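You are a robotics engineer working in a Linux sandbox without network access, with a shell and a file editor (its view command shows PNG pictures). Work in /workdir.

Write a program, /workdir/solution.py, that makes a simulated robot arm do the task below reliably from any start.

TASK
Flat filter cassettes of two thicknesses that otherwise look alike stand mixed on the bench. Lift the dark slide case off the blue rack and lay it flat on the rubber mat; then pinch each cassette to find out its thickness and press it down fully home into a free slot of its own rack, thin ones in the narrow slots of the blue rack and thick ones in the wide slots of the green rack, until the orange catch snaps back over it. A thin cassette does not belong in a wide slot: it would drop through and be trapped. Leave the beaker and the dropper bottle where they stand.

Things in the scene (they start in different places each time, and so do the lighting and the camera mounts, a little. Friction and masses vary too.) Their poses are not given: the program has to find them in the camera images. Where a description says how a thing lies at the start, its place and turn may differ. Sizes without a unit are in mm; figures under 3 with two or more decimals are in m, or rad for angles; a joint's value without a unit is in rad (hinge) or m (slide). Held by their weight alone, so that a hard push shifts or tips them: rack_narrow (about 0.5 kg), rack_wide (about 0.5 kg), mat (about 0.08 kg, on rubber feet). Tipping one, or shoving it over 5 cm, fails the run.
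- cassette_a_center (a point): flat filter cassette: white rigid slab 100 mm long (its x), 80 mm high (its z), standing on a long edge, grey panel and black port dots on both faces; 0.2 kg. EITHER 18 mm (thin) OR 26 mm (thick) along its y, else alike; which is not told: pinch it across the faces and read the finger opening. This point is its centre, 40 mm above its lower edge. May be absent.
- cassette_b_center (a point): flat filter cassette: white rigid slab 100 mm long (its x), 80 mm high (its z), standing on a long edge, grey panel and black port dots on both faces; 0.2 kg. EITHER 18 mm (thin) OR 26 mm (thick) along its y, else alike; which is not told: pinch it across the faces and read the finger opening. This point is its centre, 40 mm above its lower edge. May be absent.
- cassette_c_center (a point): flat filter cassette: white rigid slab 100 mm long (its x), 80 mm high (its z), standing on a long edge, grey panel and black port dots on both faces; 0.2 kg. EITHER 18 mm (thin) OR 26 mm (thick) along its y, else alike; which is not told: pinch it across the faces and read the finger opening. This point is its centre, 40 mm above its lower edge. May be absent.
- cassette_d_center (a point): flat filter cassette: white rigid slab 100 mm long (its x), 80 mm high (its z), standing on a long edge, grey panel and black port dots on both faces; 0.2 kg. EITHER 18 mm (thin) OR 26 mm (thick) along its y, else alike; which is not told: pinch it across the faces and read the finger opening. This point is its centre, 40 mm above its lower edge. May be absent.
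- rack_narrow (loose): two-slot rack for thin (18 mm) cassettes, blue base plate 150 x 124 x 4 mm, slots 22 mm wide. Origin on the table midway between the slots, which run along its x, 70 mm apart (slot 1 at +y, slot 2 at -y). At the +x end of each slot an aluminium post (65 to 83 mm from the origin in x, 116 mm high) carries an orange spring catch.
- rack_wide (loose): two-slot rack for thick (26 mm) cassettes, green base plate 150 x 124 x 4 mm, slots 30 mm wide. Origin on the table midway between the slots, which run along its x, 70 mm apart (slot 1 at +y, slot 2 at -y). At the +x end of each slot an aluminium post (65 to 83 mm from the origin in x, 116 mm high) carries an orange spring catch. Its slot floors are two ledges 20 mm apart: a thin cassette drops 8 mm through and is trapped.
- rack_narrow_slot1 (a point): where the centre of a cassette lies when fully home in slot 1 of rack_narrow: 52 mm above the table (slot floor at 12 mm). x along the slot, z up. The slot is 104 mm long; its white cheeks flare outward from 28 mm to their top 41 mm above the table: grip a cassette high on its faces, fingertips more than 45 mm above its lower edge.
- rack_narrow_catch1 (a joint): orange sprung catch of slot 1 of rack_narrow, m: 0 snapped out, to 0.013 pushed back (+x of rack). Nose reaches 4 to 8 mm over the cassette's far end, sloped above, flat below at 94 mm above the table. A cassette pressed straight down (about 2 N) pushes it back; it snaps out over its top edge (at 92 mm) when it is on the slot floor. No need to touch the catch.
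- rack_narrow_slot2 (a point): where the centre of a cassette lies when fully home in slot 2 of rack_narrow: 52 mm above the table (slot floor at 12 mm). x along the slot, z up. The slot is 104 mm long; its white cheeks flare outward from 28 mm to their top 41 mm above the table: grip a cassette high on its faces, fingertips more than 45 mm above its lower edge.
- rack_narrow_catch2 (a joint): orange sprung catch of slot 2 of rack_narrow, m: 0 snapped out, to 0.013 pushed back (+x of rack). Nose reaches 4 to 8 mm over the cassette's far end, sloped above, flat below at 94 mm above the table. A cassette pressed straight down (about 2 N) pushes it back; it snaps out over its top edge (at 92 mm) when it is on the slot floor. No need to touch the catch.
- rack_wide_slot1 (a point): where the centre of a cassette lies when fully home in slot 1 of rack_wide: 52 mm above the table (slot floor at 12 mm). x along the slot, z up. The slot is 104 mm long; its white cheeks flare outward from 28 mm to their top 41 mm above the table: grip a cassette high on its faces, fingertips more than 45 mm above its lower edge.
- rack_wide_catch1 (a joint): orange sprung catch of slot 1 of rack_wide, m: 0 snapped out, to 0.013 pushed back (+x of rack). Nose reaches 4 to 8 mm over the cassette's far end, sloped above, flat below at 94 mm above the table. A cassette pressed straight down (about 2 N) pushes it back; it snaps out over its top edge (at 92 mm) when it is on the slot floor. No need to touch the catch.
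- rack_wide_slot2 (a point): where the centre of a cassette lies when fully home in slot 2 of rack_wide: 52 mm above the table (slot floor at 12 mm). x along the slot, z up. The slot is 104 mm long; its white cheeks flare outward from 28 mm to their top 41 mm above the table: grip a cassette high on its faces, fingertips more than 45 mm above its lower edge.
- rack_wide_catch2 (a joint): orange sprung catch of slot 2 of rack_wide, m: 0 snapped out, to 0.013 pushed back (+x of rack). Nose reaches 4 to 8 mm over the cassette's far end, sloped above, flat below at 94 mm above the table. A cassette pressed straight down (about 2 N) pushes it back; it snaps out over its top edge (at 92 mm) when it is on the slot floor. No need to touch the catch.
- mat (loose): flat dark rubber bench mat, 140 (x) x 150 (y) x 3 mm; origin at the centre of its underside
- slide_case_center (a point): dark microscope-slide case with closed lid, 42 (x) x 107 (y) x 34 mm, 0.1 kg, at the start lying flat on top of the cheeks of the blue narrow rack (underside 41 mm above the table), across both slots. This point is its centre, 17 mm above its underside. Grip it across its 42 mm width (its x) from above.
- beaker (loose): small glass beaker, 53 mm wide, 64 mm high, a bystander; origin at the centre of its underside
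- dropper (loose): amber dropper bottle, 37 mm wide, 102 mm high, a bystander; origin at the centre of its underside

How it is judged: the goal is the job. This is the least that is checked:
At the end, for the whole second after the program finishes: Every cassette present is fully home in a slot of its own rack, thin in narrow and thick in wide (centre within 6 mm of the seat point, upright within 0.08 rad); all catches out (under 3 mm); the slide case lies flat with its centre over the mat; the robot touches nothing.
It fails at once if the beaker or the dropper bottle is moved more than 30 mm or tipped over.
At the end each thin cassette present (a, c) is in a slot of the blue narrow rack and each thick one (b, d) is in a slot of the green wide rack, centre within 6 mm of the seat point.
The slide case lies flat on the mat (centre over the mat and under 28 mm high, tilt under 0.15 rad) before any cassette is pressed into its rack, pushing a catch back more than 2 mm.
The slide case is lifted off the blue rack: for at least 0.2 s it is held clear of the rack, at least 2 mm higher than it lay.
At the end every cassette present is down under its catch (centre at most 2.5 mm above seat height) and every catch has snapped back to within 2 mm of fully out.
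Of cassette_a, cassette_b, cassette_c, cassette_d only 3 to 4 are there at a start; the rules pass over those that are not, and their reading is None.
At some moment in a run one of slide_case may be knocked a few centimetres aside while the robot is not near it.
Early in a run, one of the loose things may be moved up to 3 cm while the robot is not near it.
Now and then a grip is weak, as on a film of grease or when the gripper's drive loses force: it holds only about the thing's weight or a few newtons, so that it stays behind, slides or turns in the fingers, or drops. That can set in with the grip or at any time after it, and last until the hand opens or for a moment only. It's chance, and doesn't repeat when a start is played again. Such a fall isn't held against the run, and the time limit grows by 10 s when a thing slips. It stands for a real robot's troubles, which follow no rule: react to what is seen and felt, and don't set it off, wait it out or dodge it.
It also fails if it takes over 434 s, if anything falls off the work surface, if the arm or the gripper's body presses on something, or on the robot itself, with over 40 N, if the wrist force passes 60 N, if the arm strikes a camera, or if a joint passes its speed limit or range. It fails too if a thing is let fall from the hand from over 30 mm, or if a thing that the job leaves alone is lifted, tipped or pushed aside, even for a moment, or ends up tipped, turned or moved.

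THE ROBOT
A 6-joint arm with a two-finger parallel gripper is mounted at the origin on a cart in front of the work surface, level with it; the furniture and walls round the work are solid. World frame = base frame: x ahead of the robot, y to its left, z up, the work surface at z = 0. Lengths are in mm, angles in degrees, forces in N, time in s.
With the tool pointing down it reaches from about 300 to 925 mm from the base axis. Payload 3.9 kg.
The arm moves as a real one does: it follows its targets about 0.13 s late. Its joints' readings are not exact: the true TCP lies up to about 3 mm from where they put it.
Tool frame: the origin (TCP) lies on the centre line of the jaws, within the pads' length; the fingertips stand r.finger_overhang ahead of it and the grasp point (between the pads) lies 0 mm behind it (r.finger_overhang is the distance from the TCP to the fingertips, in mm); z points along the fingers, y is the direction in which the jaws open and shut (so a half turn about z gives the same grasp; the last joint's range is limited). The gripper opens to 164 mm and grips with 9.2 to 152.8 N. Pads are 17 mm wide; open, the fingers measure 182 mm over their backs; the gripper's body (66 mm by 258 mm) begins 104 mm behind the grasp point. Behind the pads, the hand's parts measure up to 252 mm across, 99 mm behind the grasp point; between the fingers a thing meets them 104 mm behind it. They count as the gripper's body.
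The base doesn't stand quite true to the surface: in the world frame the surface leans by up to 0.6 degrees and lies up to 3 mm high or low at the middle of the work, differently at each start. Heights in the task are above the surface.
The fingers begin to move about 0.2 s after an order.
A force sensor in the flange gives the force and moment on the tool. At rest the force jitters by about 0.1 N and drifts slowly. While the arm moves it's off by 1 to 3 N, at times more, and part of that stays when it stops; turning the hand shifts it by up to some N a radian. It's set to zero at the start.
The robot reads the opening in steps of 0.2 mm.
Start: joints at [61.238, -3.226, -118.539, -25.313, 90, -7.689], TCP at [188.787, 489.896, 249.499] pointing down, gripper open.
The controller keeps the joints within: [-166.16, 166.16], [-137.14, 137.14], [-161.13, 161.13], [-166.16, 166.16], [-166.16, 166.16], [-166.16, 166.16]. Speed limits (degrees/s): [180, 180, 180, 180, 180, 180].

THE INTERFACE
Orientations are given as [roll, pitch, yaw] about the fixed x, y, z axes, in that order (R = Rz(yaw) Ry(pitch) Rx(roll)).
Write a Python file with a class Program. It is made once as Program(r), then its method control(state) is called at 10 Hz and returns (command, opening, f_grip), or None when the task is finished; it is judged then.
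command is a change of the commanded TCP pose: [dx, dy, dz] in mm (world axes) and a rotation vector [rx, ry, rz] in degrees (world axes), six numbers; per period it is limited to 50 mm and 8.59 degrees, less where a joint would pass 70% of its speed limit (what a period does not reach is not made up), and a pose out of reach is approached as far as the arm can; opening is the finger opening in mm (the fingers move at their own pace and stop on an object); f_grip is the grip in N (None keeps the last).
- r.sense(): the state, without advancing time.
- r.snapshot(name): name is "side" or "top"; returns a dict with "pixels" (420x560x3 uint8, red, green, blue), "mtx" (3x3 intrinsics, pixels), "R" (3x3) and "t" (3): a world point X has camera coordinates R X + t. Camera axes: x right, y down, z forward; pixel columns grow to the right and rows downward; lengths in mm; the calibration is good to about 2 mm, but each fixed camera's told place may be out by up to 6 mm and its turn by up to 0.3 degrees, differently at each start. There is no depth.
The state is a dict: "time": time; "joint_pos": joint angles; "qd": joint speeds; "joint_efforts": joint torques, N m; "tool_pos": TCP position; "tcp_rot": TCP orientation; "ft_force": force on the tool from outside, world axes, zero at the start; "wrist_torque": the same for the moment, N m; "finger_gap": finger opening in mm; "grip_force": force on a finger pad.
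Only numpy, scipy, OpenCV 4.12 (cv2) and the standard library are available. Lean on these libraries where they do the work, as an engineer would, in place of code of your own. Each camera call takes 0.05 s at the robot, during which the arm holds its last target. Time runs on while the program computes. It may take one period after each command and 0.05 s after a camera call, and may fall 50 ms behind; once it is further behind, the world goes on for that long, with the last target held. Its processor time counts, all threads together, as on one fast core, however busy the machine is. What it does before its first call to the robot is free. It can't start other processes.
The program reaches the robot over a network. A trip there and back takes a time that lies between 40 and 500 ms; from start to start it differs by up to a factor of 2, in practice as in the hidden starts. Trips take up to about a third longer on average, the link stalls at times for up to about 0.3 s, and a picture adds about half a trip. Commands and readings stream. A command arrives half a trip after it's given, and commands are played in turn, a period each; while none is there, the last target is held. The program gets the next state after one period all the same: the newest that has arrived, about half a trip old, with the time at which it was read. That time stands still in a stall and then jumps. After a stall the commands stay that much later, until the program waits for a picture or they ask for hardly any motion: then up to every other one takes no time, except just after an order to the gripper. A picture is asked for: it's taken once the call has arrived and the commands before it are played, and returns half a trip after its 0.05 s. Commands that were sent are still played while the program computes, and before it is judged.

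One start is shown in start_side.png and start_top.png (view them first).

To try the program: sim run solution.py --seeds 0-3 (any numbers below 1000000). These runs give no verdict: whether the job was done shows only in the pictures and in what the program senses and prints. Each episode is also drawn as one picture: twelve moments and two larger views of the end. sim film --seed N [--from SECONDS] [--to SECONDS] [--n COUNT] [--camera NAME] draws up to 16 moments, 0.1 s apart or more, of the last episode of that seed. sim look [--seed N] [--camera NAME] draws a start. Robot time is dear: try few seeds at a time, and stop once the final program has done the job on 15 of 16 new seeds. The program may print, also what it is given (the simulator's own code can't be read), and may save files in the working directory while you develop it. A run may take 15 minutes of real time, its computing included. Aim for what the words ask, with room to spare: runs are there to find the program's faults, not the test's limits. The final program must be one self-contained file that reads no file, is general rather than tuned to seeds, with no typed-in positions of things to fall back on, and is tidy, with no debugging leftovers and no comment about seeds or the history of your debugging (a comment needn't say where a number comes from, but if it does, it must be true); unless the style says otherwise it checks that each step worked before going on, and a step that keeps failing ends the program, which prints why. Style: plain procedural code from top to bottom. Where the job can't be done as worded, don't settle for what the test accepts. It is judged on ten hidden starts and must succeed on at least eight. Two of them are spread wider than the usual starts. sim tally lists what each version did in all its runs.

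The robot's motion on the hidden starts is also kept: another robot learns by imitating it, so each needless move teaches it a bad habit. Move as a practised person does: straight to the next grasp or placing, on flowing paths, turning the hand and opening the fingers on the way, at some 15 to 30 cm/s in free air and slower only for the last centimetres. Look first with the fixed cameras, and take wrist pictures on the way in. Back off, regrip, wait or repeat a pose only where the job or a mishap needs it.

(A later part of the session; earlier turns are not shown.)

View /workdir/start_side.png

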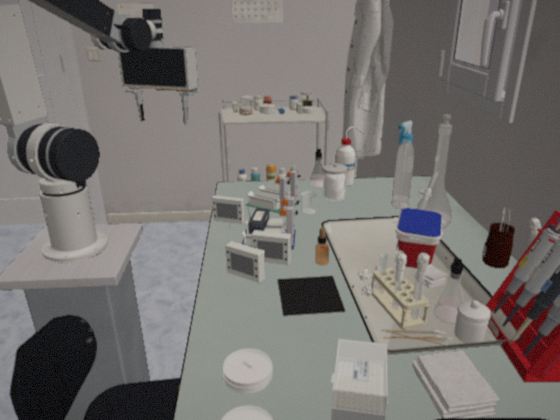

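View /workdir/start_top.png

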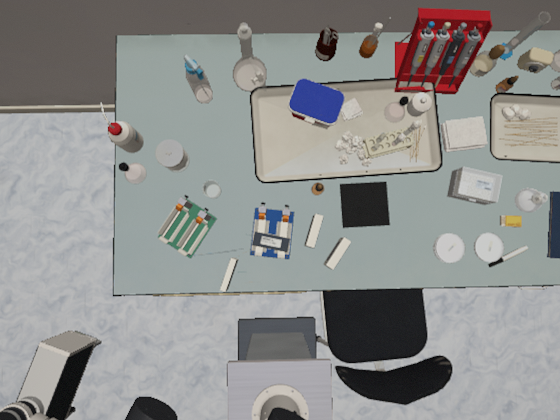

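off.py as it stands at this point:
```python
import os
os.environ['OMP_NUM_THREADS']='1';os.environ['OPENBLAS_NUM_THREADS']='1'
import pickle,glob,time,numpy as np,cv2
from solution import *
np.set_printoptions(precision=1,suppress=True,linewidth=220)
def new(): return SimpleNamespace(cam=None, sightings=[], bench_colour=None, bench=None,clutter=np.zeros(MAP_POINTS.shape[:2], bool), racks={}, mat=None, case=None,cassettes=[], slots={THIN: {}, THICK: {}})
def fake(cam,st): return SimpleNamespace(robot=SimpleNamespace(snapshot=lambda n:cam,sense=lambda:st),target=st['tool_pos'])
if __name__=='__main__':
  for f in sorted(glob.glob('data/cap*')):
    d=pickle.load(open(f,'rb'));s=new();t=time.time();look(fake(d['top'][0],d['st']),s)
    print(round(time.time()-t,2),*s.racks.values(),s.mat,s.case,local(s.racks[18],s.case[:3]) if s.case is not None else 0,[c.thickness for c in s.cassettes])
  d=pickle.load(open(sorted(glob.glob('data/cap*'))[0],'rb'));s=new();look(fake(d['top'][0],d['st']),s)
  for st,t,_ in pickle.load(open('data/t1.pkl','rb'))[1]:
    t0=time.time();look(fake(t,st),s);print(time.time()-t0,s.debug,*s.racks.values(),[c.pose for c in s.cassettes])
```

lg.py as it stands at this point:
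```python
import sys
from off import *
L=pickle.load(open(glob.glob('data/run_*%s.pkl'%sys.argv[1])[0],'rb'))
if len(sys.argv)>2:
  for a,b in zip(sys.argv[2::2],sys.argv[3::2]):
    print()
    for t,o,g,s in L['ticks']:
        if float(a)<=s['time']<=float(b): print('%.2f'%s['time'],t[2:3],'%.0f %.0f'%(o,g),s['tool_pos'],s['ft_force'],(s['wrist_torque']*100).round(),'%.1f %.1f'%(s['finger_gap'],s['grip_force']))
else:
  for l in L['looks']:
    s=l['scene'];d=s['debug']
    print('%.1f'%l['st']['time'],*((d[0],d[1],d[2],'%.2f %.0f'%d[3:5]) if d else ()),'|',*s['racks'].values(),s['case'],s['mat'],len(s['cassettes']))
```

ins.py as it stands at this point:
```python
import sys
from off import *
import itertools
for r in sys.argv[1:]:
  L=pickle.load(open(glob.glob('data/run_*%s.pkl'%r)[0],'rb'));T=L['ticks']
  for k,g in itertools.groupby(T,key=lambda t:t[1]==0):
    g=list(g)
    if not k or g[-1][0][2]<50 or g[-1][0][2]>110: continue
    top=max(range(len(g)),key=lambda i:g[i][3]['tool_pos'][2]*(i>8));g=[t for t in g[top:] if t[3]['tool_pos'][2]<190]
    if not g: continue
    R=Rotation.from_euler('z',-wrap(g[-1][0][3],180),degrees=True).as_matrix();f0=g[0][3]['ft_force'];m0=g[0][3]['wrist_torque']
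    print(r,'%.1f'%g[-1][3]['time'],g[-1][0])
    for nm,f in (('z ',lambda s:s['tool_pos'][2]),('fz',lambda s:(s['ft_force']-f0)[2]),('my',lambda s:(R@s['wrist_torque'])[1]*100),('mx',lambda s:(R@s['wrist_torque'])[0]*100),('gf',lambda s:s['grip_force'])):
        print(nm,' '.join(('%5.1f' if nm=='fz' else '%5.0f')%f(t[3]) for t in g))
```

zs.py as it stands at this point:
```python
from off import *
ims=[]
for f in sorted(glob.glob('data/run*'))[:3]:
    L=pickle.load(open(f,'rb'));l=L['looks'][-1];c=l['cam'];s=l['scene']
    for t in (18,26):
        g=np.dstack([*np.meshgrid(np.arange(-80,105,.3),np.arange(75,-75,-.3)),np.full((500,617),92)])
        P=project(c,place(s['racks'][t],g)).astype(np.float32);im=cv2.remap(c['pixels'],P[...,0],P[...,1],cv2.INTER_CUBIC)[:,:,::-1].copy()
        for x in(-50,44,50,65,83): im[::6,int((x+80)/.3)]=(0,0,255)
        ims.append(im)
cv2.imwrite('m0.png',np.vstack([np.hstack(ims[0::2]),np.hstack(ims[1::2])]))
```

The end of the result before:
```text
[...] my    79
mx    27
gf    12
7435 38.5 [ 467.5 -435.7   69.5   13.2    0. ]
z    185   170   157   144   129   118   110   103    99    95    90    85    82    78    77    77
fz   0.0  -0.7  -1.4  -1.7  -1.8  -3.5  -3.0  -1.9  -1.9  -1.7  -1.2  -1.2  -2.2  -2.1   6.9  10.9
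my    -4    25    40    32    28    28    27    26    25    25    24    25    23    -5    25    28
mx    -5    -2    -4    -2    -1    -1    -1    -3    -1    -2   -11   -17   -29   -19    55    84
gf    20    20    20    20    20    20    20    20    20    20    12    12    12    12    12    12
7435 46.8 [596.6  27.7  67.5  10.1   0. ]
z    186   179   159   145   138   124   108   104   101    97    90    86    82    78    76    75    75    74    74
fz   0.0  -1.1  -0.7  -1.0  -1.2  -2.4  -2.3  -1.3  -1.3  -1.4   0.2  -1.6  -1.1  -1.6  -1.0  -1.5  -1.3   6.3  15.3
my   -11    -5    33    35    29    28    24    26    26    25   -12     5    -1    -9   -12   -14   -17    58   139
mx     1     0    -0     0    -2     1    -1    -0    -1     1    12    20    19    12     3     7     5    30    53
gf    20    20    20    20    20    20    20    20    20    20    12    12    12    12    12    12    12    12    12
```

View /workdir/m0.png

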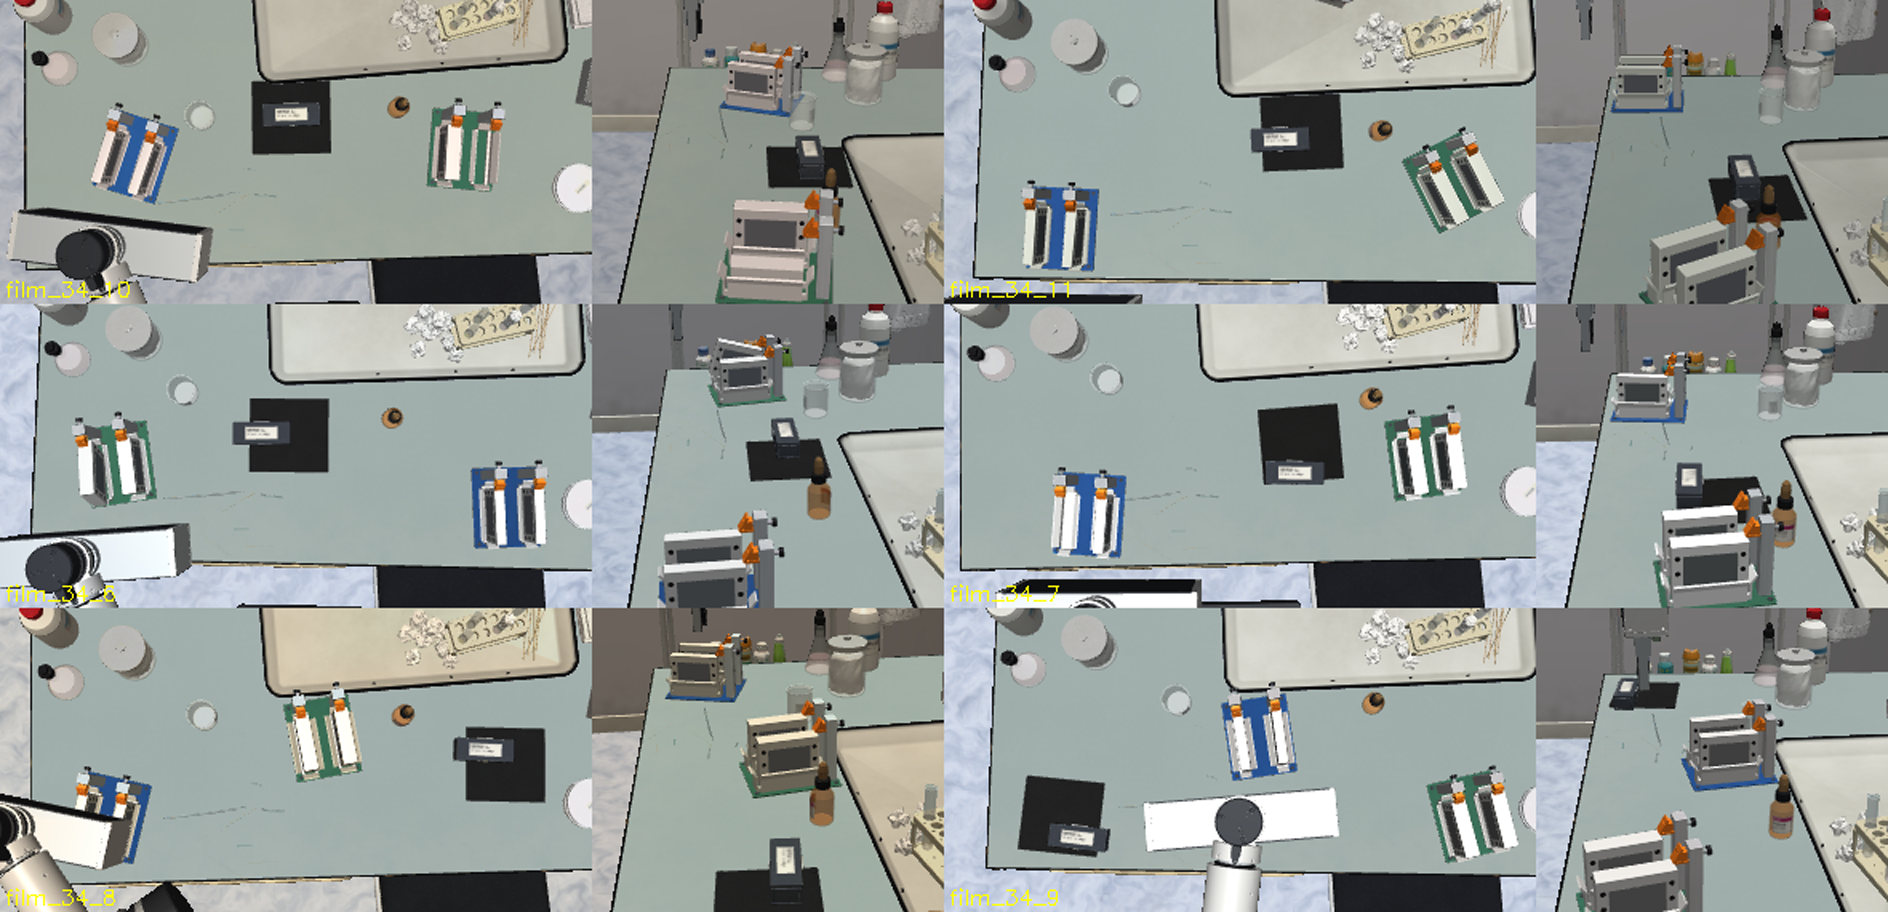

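```bash
cd /workdir; python3 - <<'E'
from off import *
L=pickle.load(open(glob.glob('data/run*6266.pkl')[0],'rb'));ims=[]
rack=np.array([487-3.6+1.3,-379.9-1.5,0,0])
for i,(c,s) in enumerate(L['side']):
    y=35 if i<5 else -35
    X,Z=np.meshgrid(np.arange(-75,95,.45),np.arange(190,0,-.45))
    P=project(c,place(rack,np.dstack([X,X*0+y-11,Z]))).astype(np.float32)
    im=cv2.remap(c['pixels'],P[...,0],P[...,1],cv2.INTER_CUBIC)[:,:,::-1].copy()
    for x in(-50,0,44,50,65,83): im[::5,int((x+75)/.45)]=(0,0,255)
    ims.append(im)
cv2.imwrite('m0.png',np.vstack([np.hstack(ims[:5]),np.hstack(ims[5:])]))
E
python3 lg.py 5788;python3 ins.py 5788 3297 9851 4572 | grep -v -e ^mx -e ^gf | cut -c1-170
```

View /workdir/m0.png

```text
0.3 | [ 460.8 -387.2    0.     1.4] [528.3 344.6   0.    7.9] [ 444.5 -390.2   41.   185.5] [602.8  23.8   0.    1.4] 4
4.5 [ 427.  -172.4  175.8   88.3] [-1.5  2.3] [-1.4  2.3] 0.83 7 | [ 460.9 -387.2    0.     1.3] [528.3 344.6   0.    7.9] [ 444.3 -390.1   41.   186.2] [602.8  23.8   0.    1.4] 4
7.2 [ 445.8 -392.3   68.8   96.2] [ 0.4 -0.2] [-0.4 -0.2] 0.80 6 | [ 460.9 -387.2    0.     1.3] [528.3 344.6   0.    7.9] [ 444.3 -390.1   41.   186.2] [602.8  23.8   0.    1.4] 4
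12.5 [604.2  22.4  26.2  91.4] [-2.1  1.4] [-0.9 -0.4] 0.76 6 | [ 460.8 -387.6    0.     1.5] [528.3 344.6   0.    7.9] [602.8  23.8   3.    1.4] [602.8  23.8   0.    1.4] 4
15.9 [542.5 -97.2  62.7   8.6] [-0.8  0.7] [-1.7 -0.8] 0.80 7 | [ 460.8 -387.6    0.     1.6] [528.3 344.6   0.    7.9] [603.6  24.5   3.  181.4] [602.8  23.8   0.    1.4] 4
21.3 [ 460.8 -352.9   68.2    1.6] [-0.3 -0.9] [ 0.2 -2.1] 0.71 6 | [ 571.7 -386.6    0.  -179.3] [528.3 344.6   0.    7.9] [603.9  74.3   3.  181.4] [602.8  23.8   0.    1.4] 3
24.5 [ 503.2 -136.2   62.8  -30.2] [-0.1 -0.5] [-1.7 -0.8] 0.81 7 | [ 464.5 -389.7    0.     1.9] [528.3 344.6   0.    7.9] [603.9  74.3   3.  181.4] [602.8  23.8   0.    1.4] 3
29.5 [ 466.1 -424.1   69.3    1.9] [-0. -1.] [ 0.4 -1.9] 0.66 6 | [ 464.5 -389.7    0.     1.9] [528.3 344.6   0.    7.9] [603.9  74.3   3.  181.4] [602.8  23.8   0.    1.4] 2
33.5 [467.6  13.5  62.7  74.6] [-2.6  0.3] [-2.2 -0.5] 0.72 6 | [ 466.6 -390.     0.     3.1] [528.3 344.6   0.    7.9] [603.9  74.3   3.  181.4] [602.8  23.8   0.    1.4] 2
38.6 [535.4 310.3  68.3   7.9] [-2.2 -0. ] [-1.3  0.5] 0.71 7 | [ 466.8 -390.     0.     3.1] [528.3 344.6   0.    7.9] [603.9  74.3   3.  181.4] [602.8  23.8   0.    1.4] 1
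41.4 [534.  153.9  62.8  12.3] [-1.8 -0.5] [-1.9 -1.2] 0.78 8 | [ 466.8 -390.     0.     3.1] [531.1 343.2   0.    9.2] [603.9  74.3   3.  181.4] [602.8  23.8   0.    1.4] 1
45.5 [527.7 378.3  74.9   9.2] [-3.   0.4] [-1.6  0.7] 0.64 6 | [ 466.9 -390.     0.     3.1] [530.8 343.1   0.    9.8] [603.9  74.3   3.  181.4] [602.8  23.8   0.    1.4] 0
46.8 [526.7 378.   86.3   9.8] [-3.  -1.4] [-2.5 -0.9] 0.65 5 | [ 466.9 -390.     0.     3.1] [530.8 343.2   0.    9.8] [603.9  74.3   3.  181.4] [602.8  23.8   0.    1.4] 0
48.6 [527.2 378.   79.7   9.8] [-3.2 -1.3] [-2.5 -0.7] 0.65 8 | [ 466.9 -390.     0.     3.1] [530.8 343.    0.    9.8] [603.9  74.3   3.  181.4] [602.8  23.8   0.    1.4] 0
50.8 [407.1 291.  170.5   4.9] [-2.5 -1. ] [-1.9 -0.9] 0.69 5 | [ 466.8 -390.     0.     3.1] [530.3 342.6   0.   10. ] [603.9  74.3   3.  181.4] [602.8  23.8   0.    1.4] 0
5788 20.4 [ 460.4 -353.1   67.5    1.6    0. ]
z    181   168   152   138   124   113   106   102    98    94    89    84    80    78    76    76    75
fz   0.0   0.3  -0.2  -0.6  -1.3  -1.9  -0.5  -1.0   0.1   3.1  -0.0  -0.2   0.2  -2.3  -0.4  -0.4  13.3
my    -6    22    24   -11   -11    -9    -8    -7    -6   -25   -19   -43   -43   -36   -22   -22    76
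5788 28.7 [ 465.8 -424.1   68.5    1.9    0. ]
z    171   157   146   132   120   109   106   101    95    90    85    82    77    76    75    75
fz   0.0   1.4   0.2  -0.9  -1.5  -1.3  -0.3  -0.5   2.6   1.9   0.4   0.4  -1.4  -0.3   1.7   9.6
my    -8    15    23     3     1     1     1    -4   -58     5   -44   -51   -32   -28   -38    32
5788 37.8 [535.  309.7  67.6   7.9   0. ]
z    175   168   154   146   117   113   105   103    98    94    89    87    80    77    76    75    75
fz   0.0  -0.1  -1.1  -2.0  -1.8  -1.9  -1.7  -1.2   0.7   1.8  -1.0  -1.1  -1.4  -2.0  -0.8   2.5  10.3
my    -7    21    25    -3    -5    -8    -3    -7   -47   -46   -31   -32   -36   -21   -11    -8    74
5788 44.7 [527.3 377.9  74.4   9.2   0. ]
z    167   154   141   129   120   110   103   100    96    91
fz   0.0  -0.4  -0.4  -0.3  -1.0  -2.1  -0.6   6.5   8.0  17.9
my    14    -0    -2    15    17    15    17   -17   -46     9
5788 47.7 [526.8 377.4  79.    9.8   0. ]
z     86    86
fz   0.0   7.8
my     0    32
3297 19.4 [ 532.2 -316.    65.     6.8    0. ]
z    181   169   154   133   123   112   106   101    96    92    88    83    79    77    75    74    73    72    72    71
fz   0.0   1.7   0.9  -0.2  -0.6   0.4   0.1   0.9   0.9   4.8   5.5   0.5   1.1   1.0   1.5  -0.6   0.6   0.3   1.9  13.5
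my     1    31    19    -0    -2    -0    -1    -1    -1   -47   -37   -41   -41   -34   -24   -22    -4   -17   -36    86
3297 34.0 [ 544.  -384.4   65.6    5.6    0. ]
z    177   162   147   131   119   110   105   100    96    91    88    82    78    76    75    75    74    73
fz   0.0   2.0   1.0  -0.2   0.0  -0.3   0.2   0.7   1.0   3.1   2.7   0.2   0.6  -0.6   0.7   0.5   1.0  12.5
my    -2    36    41    28    25    26    25    25    25   -10   -12   -30   -32   -24   -25   -13   -14    80
3297 43.1 [445.4 238.3  68.5  -5.3   0. ]
z    183   155   141   127   123   112   104   101    97    91    89    85    77    77    77
fz   0.0  -0.7  -0.9  -0.5  -0.4  -1.4  -0.2  -0.4   2.2   0.2  -0.4   0.1  -0.7  -0.3  11.3
my    -3    35    22    15    11     3    19    19   -51   -32   -50   -42   -26   -25    63
9851 17.2 [541.2 271.8  68.5 161.2   0. ]
z    187   177   165   161   134   117   109   104    99    96    91    86    83    78    77    76    76
fz   0.0  -0.3  -0.3  -0.4  -0.9  -2.6  -1.6  -1.5   0.2   1.7   0.2  -0.2  -0.4  -1.6  -1.2   7.9  16.4
my     4     7    40    45     4     5     4     5   -41   -20    -2   -27   -24   -37    -8    54    93
9851 27.2 [ 555.8 -285.8   65.6   -6.     0. ]
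z    189   175   169   154   128   116   110   106   103    96    93    93    82    78    77    76    75    74    74    74
fz   0.0  -1.1  -0.4   0.1  -1.1  -1.3  -1.9  -0.7  -0.6  -0.1   2.0   2.0  -0.2  -0.8  -1.7  -0.8  -0.6  -0.9   7.3  13.9
my    -5     2     2    42     2     5     4     3     4     4   -37   -37   -24   -27   -13     9    -0     2    57    90
9851 36.4 [567.5 337.4  67.5 -17.9   0. ]
z    181   168   157   131   123   111   105   103    97    93    89    85    79    77    76    75    75
fz   0.0   1.1   1.2  -0.2   0.1  -0.5   0.1   0.3   1.0   3.8   1.1   0.8  -0.3   0.6   0.7   7.8  12.3
my     3    33    56    18    18    14    25    25    26   -56   -27   -35   -51   -20   -13    36    66
4572 17.5 [435.3 314.   65.6  -4.5   0. ]
z    188   172   157   143   128   120   108   103    98    95    91    85    80    77    76    75    75    74    73
fz   0.0   0.3  -0.1  -1.1  -1.5  -3.1  -1.9  -1.9  -0.4   0.3   2.0  -0.9  -1.3  -1.1  -2.5  -1.1  -1.7  -0.7  10.9
my     1    25    39     0    -2    -2    -2    -3   -44   -36   -42   -22   -35   -33   -23   -10    -9   -13    73
4572 26.2 [ 515.8 -345.5   70.6   26.5    0. ]
z    178   164   155   140   121   111   106   103    97    92    87    83    79    76
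fz   0.0   1.2  -0.2  -0.3  -0.9  -1.5  -0.3   0.2   2.7   3.2   0.1   0.7  -0.0   9.3
my    -1    30    31     3    -2    -3    -2    -3   -33   -47   -11   -16    15     1
4572 33.9 [ 547.4 -407.3   69.5   26.4    0. ]
z    182   173   160   142   128   119   108   102    98    95    92    85    82    80    76    76
fz   0.0  -0.4   0.7  -0.8  -1.2  -1.6  -1.3  -0.4  -0.2   2.8   4.5  -0.5  -0.4  -0.2   4.5   9.8
my    -2    -0    43    29    24    22    21    20    20   -49     3   -11   -17   -19   -45    20
4572 43.3 [442.9 381.6  66.6  -2.2   0. ]
z    179   163   148   133   121   113   105   100    97    95    87    82    78    76    75    74    74    74
fz   0.0   1.3   0.7   0.7  -0.6  -0.7   0.7   0.4   0.9   0.7   1.2   1.1   1.2   0.9   0.6   6.3   8.5  20.7
my    -3    29    31    26    25    25    23    24    24    24     1   -21   -26   -26   -19    37    51   118
```

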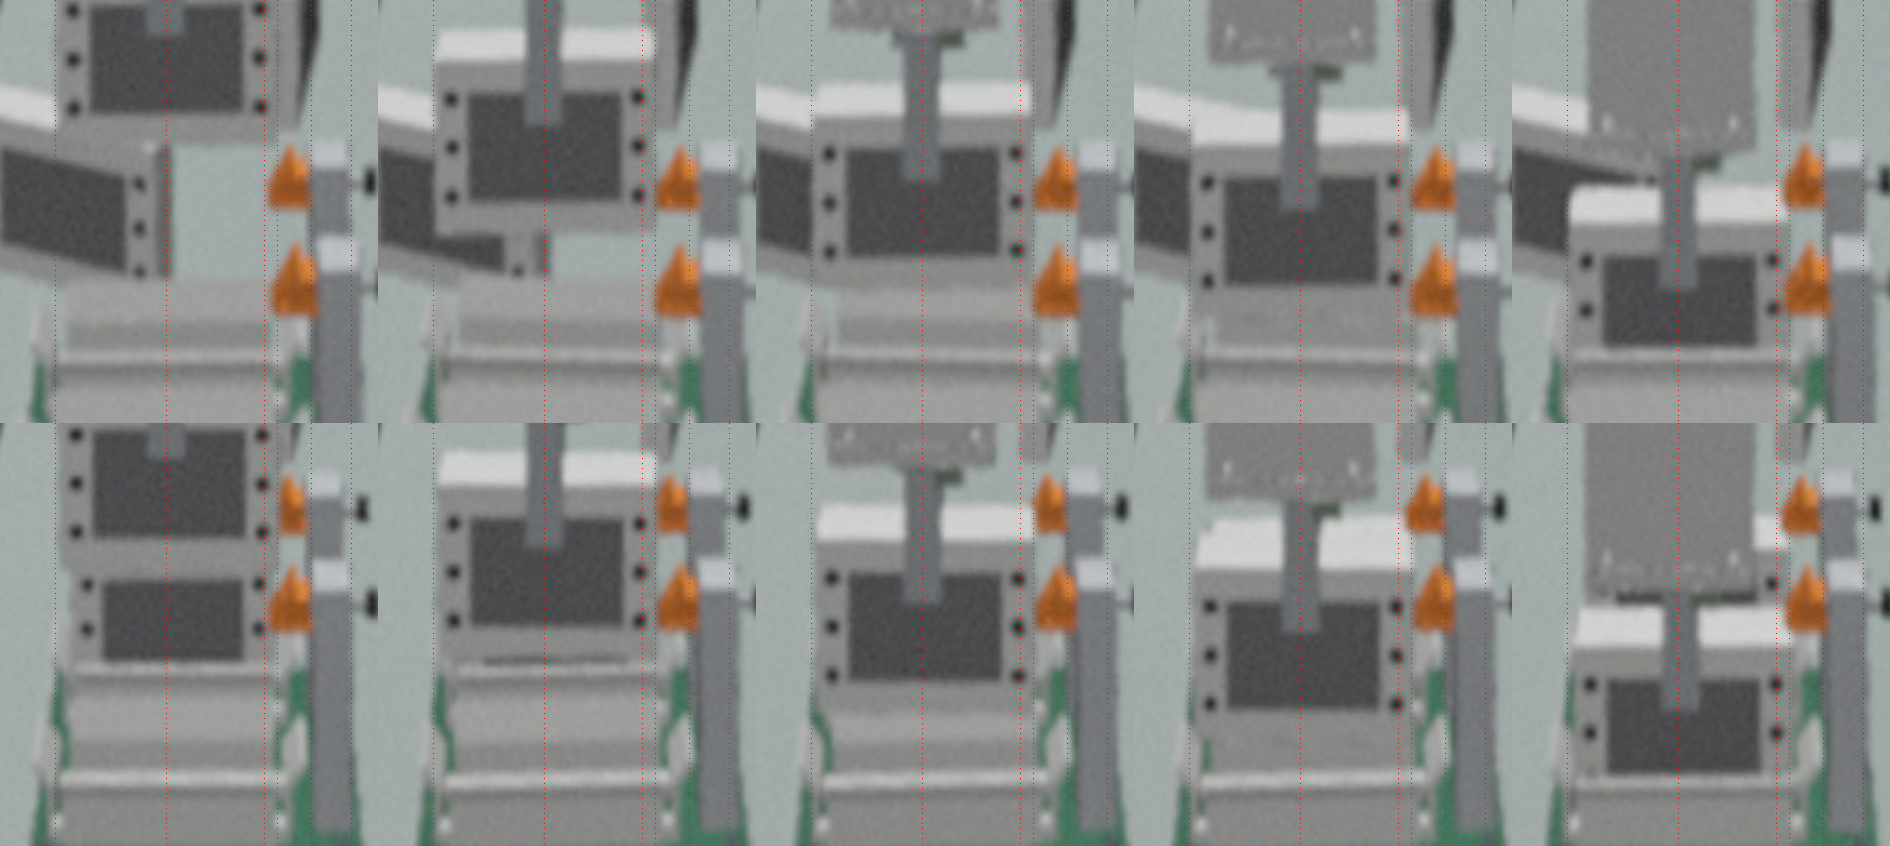

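```bash
cd /workdir; cat > zs.py <<'E'
from off import *
import sys
ims=[]
for f in sorted(glob.glob('data/run_158*')):
    L=pickle.load(open(f,'rb'))
    for l in L['looks']:
      c=l['cam'];s=l['scene'];hid=hidden_by_robot(c,np.r_[l['st']['tool_pos'],l['st']['tcp_rot'][2]])
      for t in (18,26):
        for y in s['slots'][t]:
            p=slot_pose(s['racks'][t],y)
            if hidden_share(c,hid,CASSETTE[t],p)>0.0: continue
            m=RACK[t]+[(a,q+[0,y,12]) for a,q in CASSETTE[t]]
            q,ag=fit(c,CASSETTE[t],p,hid|sample(hid,c,np.zeros(3))*0>0,4)
            xs=np.arange(-66,-30,2.);P=project(c,place(p,[[(x,d,80) for x in xs] for d in(-4,0,4)])).astype(np.float32)
            v=cv2.remap(c['pixels'],P[...,0],P[...,1],cv2.INTER_LINEAR).astype(float).mean(0)[:,0]/s['bench_colour'][0]
            if l is L['looks'][-1]: print(f[-8:],t,y,local(p,q[:3])[:2],'%.1f %.2f'%(q[3]-p[3],ag),catch_travel(c,s['racks'][t],y),(v*100).astype(int))
    if '5788' in f:
      for l in L['looks'][-2:]:
        c=l['cam'];s=l['scene']
        g=np.dstack([*np.meshgrid(np.arange(-80,105,.3),np.arange(75,-75,-.3)),np.full((500,617),92)])
        P=project(c,place(s['racks'][26],g)).astype(np.float32);im=cv2.remap(c['pixels'],P[...,0],P[...,1],cv2.INTER_CUBIC)[:,:,::-1].copy()
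        for x in(-50,44,50,65,83): im[::6,int((x+80)/.3)]=(0,0,255)
        ims.append(im)
a=cv2.imread('pics/film_34_6.png')[675+160:675+235,840:932];ims.append(cv2.resize(a,(617,500),interpolation=cv2.INTER_CUBIC))
cv2.imwrite('m0.png',np.hstack(ims))
E
python3 zs.py
```

View /workdir/m0.png

```text
3297.pkl 18 -35.0 [-0.6  0.4] 0.3 0.52 0.0 [103 102 102 104 108 111 102 102 123 137 143 142 141 141 141 141 141 141]
3297.pkl 26 35.0 [-1.6 -1.1] 1.0 0.51 0.5 [102 101 101 107 105 100  88 113 133 141 141 141 141 141 141 141 141 141]
3297.pkl 26 -35.0 [-0.  -0.6] -0.6 0.62 0.5 [101 100 100 105 108 107  98 107 124 137 141 141 140 140 140 140 140 140]
5788.pkl 18 35.0 [-2.  -2.1] 0.1 0.51 1.5 [102 102 102 101  96  81  87 101 126 136 140 139 139 139 140 140 139 139]
5788.pkl 18 -35.0 [-2.3 -2.3] -0.4 0.68 1.0 [101 101 102 101  96  85  86 115 132 140 139 138 138 137 137 137 136 136]
5788.pkl 26 -35.0 [-0.9  0.9] -0.9 0.54 1.5 [ 93  88  93  95  95  88  78  78 110 131 142 141 141 141 140 140 141 140]
5788.pkl 26 35.0 [-1.3  3.1] -4.6 0.66 2.0 [ 92  87  88  89  86  85  82  81  81  81  81  79  81 106 126 138 139 138]
7435.pkl 18 -35.0 [ 1.9 -0.1] -1.1 0.63 1.5 [ 80  95 111 116 117 121 117  99  85 108 130 140 139 139 138 138 138 138]
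7435.pkl 18 35.0 [-1.6 -0.5] 0.2 0.72 1.5 [ 88 100 114 120 117 105  92  92 116 134 139 138 138 138 138 137 137 138]
7435.pkl 26 35.0 [-2.6 -1.3] 0.5 0.55 0.5 [ 99  99  99  99 102 104 109 123 133 138 138 138 138 137 138 138 138 138]
7435.pkl 26 -35.0 [-2. -2.] -0.5 0.67 0.5 [ 98  99  99 100 102 103 105 116 129 137 138 137 137 137 137 137 137 137]
8480.pkl 26 35.0 [-0.2 -0.3] 0.2 0.69 1.5 [ 92 105 115 114 107  96  76  61  87 120 138 142 141 141 141 141 141 141]
8480.pkl 26 -35.0 [-0.7 -1.6] -0.0 0.64 1.5 [ 94 105 115 114 107  98  80  72  91 122 138 143 141 141 141 141 141 141]
9851.pkl 18 -35.0 [-1.4  1.2] -0.3 0.50 1.5 [102 102 102 104 101  91  83  96 120 132 135 135 134 134 133 134 134 134]
9851.pkl 18 35.0 [-2.3  1.3] 1.3 0.68 1.5 [101 101 102 102  98  86  79  96 120 132 135 134 134 134 133 133 133 134]
9851.pkl 26 35.0 [-0.2 -0.4] 1.2 0.56 1.0 [ 97  93  95  95  94  91  85  77 100 124 138 139 138 138 138 138 138 138]
4572.pkl 18 -35.0 [-0.5  0.5] -0.9 0.45 1.5 [ 98 103 105 105 105  95  83  76 107 123 131 130 130 130 130 130 131 131]
4572.pkl 18 35.0 [ 0.5 -0.4] 1.2 0.55 1.0 [105 104 104 104 103  96  79  76 108 125 132 130 129 130 130 130 131 131]
4572.pkl 26 35.0 [-2.1 -0.9] 0.1 0.57 1.0 [102 102 102 102 102 101 101 111 124 131 130 129 129 129 129 129 129 129]
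4572.pkl 26 -35.0 [-1.2 -1.1] -0.4 0.71 -0.5 [101 102 102 101 101 101 102 115 126 130 129 129 129 129 129 129 129 129]
```

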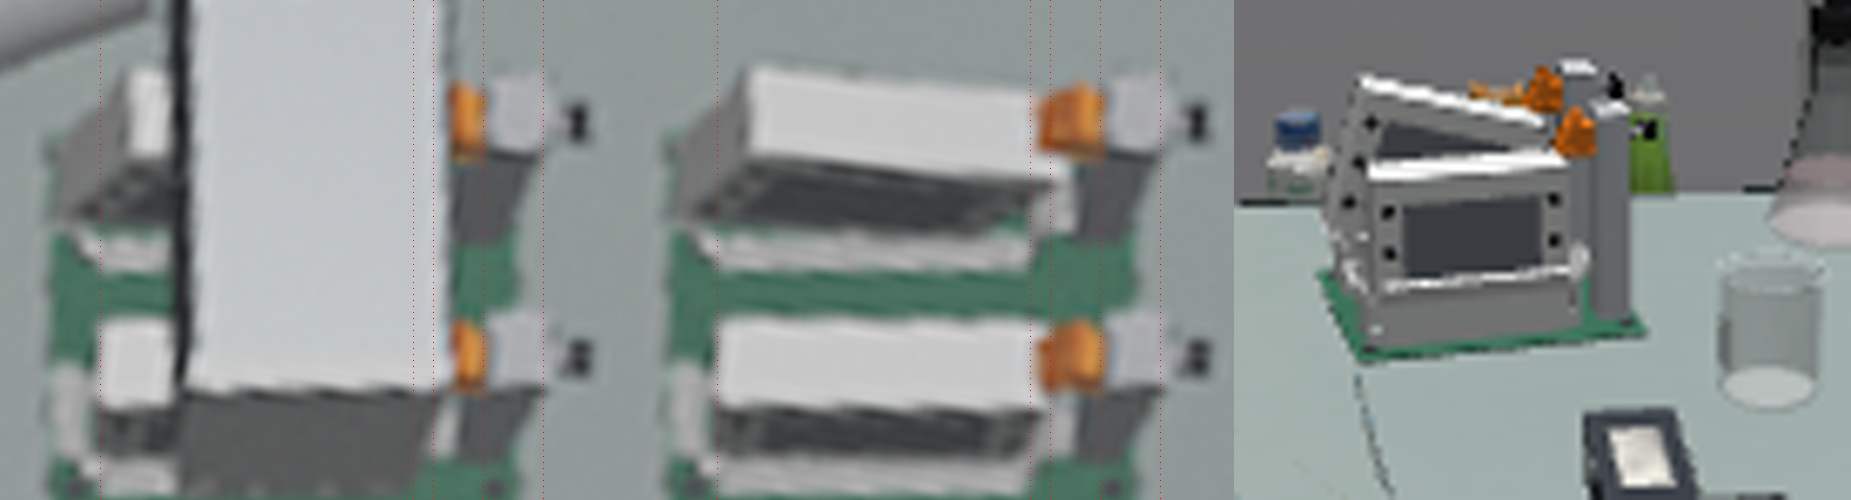

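```bash
cd /workdir; python3 - <<'E'
from off import *
ims=[]
for r in ('4688','8314','4382'):
    L=pickle.load(open(glob.glob('data/run*%s.pkl'%r)[0],'rb'))['looks'];l=[l for l in L if abs(l['target'][2]-200)<1][-1];c=l['cam'];p=c['pixels'].astype(np.float32);b=l['scene']['bench_red']
    red,g,blue=cv2.split(p);w=(red>1.17*b)&(blue<1.05*red);sl=(p.max(2)<.72*b)&(blue-red>8)&(blue-red<35)
    ims.append(np.vstack([c['pixels'][150:300,130:400,::-1],np.dstack([w,w|sl,w])[150:300,130:400].astype(np.uint8)*255]))
    for k in outlines(w,True): print('hole',rectangle(c,k,22))
    for k in outlines(cv2.morphologyEx(np.uint8(sl),cv2.MORPH_OPEN,np.ones((5,5)))): print('slate',rectangle(c,k,38),p[tuple(k[:,0].mean(0).astype(int)[::-1])])
cv2.imwrite('m0.png',cv2.resize(np.hstack(ims),None,fx=2.3,fy=2.3,interpolation=cv2.INTER_NEAREST))
for f in sorted(glob.glob('data/cap*')):
    d=pickle.load(open(f,'rb'));s=new();c=d['top'][0];look(fake(c,d['st']),s)
    print(np.median(sample(c['pixels'],c,place(s.case,[(x,y,34) for x in(-8,0,8) for y in(-42,42)])),0),np.median(sample(c['pixels'],c,place(s.mat,[(x,y,3) for x in(-8,0,8) for y in(-42,42)])),0),end=';')
E
```

View /workdir/m0.png

```text
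hole (array([319.6,   4.8]), 85.74796295166016, 65.00786590576172, 17.613567352294922, 0.44550190459604927)
hole (array([441.2, 109.2]), 12.797331809997559, 69.95985412597656, 52.06305694580078, 0.8875954608343367)
hole (array([ 676.5, -652.7]), 72.54371643066406, 55.945308685302734, 30.7735652923584, 0.8390882807591474)
hole (array([ 787.8, -347. ]), 82.4305419921875, 169.8377227783203, 75.07551574707031, 0.255961853922881)
hole (array([ 827.6, -234.8]), 39.15157699584961, 62.54480743408203, 39.34067153930664, 0.4186705260731696)
hole (array([ 828.5, -386. ]), 11.573285102844238, 46.688987731933594, 46.39804458618164, 0.553011103612924)
hole (array([ 820.2, -328.8]), 121.41975212097168, 73.06175231933594, 50.098453521728516, 0.5761960403930265)
hole (array([ 837.6, -433.2]), 177.39226531982422, 96.9616470336914, 63.49207305908203, 0.42772682775695225)
hole (array([ 929.5, -298.2]), 133.9287109375, 41.570228576660156, 31.72599983215332, 0.4976823357131393)
slate (array([ 648.1, -134.4]), 84.94923400878906, 100.63750457763672, 38.95815658569336, 0.8772117916516347) [63. 66. 74.]
hole (array([589.1, 101.7]), 134.43880462646484, 70.68790435791016, 53.27127456665039, 0.9904559386468389)
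slate (array([423.8, 191.2]), 7.889269828796387, 101.20938110351562, 39.506473541259766, 0.8853976541146266) [72. 74. 82.]
hole (array([ 671.8, -652. ]), 72.08329772949219, 56.96519088745117, 30.226694107055664, 0.8223878427333496)
hole (array([ 805.7, -343.3]), 98.57211208343506, 188.92156982421875, 72.93852996826172, 0.23039722682085478)
hole (array([ 824.4, -217.6]), 50.83445358276367, 44.21333694458008, 20.21071434020996, 0.5829373944810773)
hole (array([ 814.6, -326. ]), 121.94367790222168, 71.80915069580078, 51.87937927246094, 0.5386378842708928)
hole (array([ 820.6, -389.1]), 146.75378036499023, 55.536399841308594, 38.867835998535156, 0.5159087538113105)
hole (array([ 820.2, -437.8]), 11.52872085571289, 125.46198272705078, 64.22747039794922, 0.3549790684869077)
slate (array([498. , 188.7]), 104.5037202835083, 103.34139251708984, 22.823827743530273, 0.7219991075632024) [61. 66. 71.]
[68. 73. 77.] [37.5 37.  34. ];[71.  75.  81.5] [40.5 40.5 39. ];[62.  66.5 73.5] [29.5 27.5 29. ];[74.  78.5 85.5] [39.5 40.  40. ];[71. 75. 81.] [35.  34.  34.5];[61.  64.5 71. ] [28.  28.  29.5];[71.  75.5 81.5] [53.5 55.5 55. ];[64.5 69.5 77.5] [35.5 34.5 36.5];[62.5 66.  72. ] [29.  29.5 28. ];[60.5 64.  72. ] [33.5 32.5 33. ];[86.  89.  94.5] [58.5 59.  58.5];[65.5 69.  75.5] [36. 34. 34.];[76.  79.5 85.5] [54. 55. 55.];[62.  65.  71.5] [29.  27.  27.5];[72.  75.5 83. ] [37.5 34.  34.5];[80. 84. 89.] [55.5 58.  57.5];[68.  72.5 79.5] [35.  34.5 35. ];[74. 79. 84.] [48.5 52.  51. ];[68.5 72.5 78. ] [36.5 36.5 35. ];[64.  68.5 77. ] [56.5 58.5 60. ];
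```

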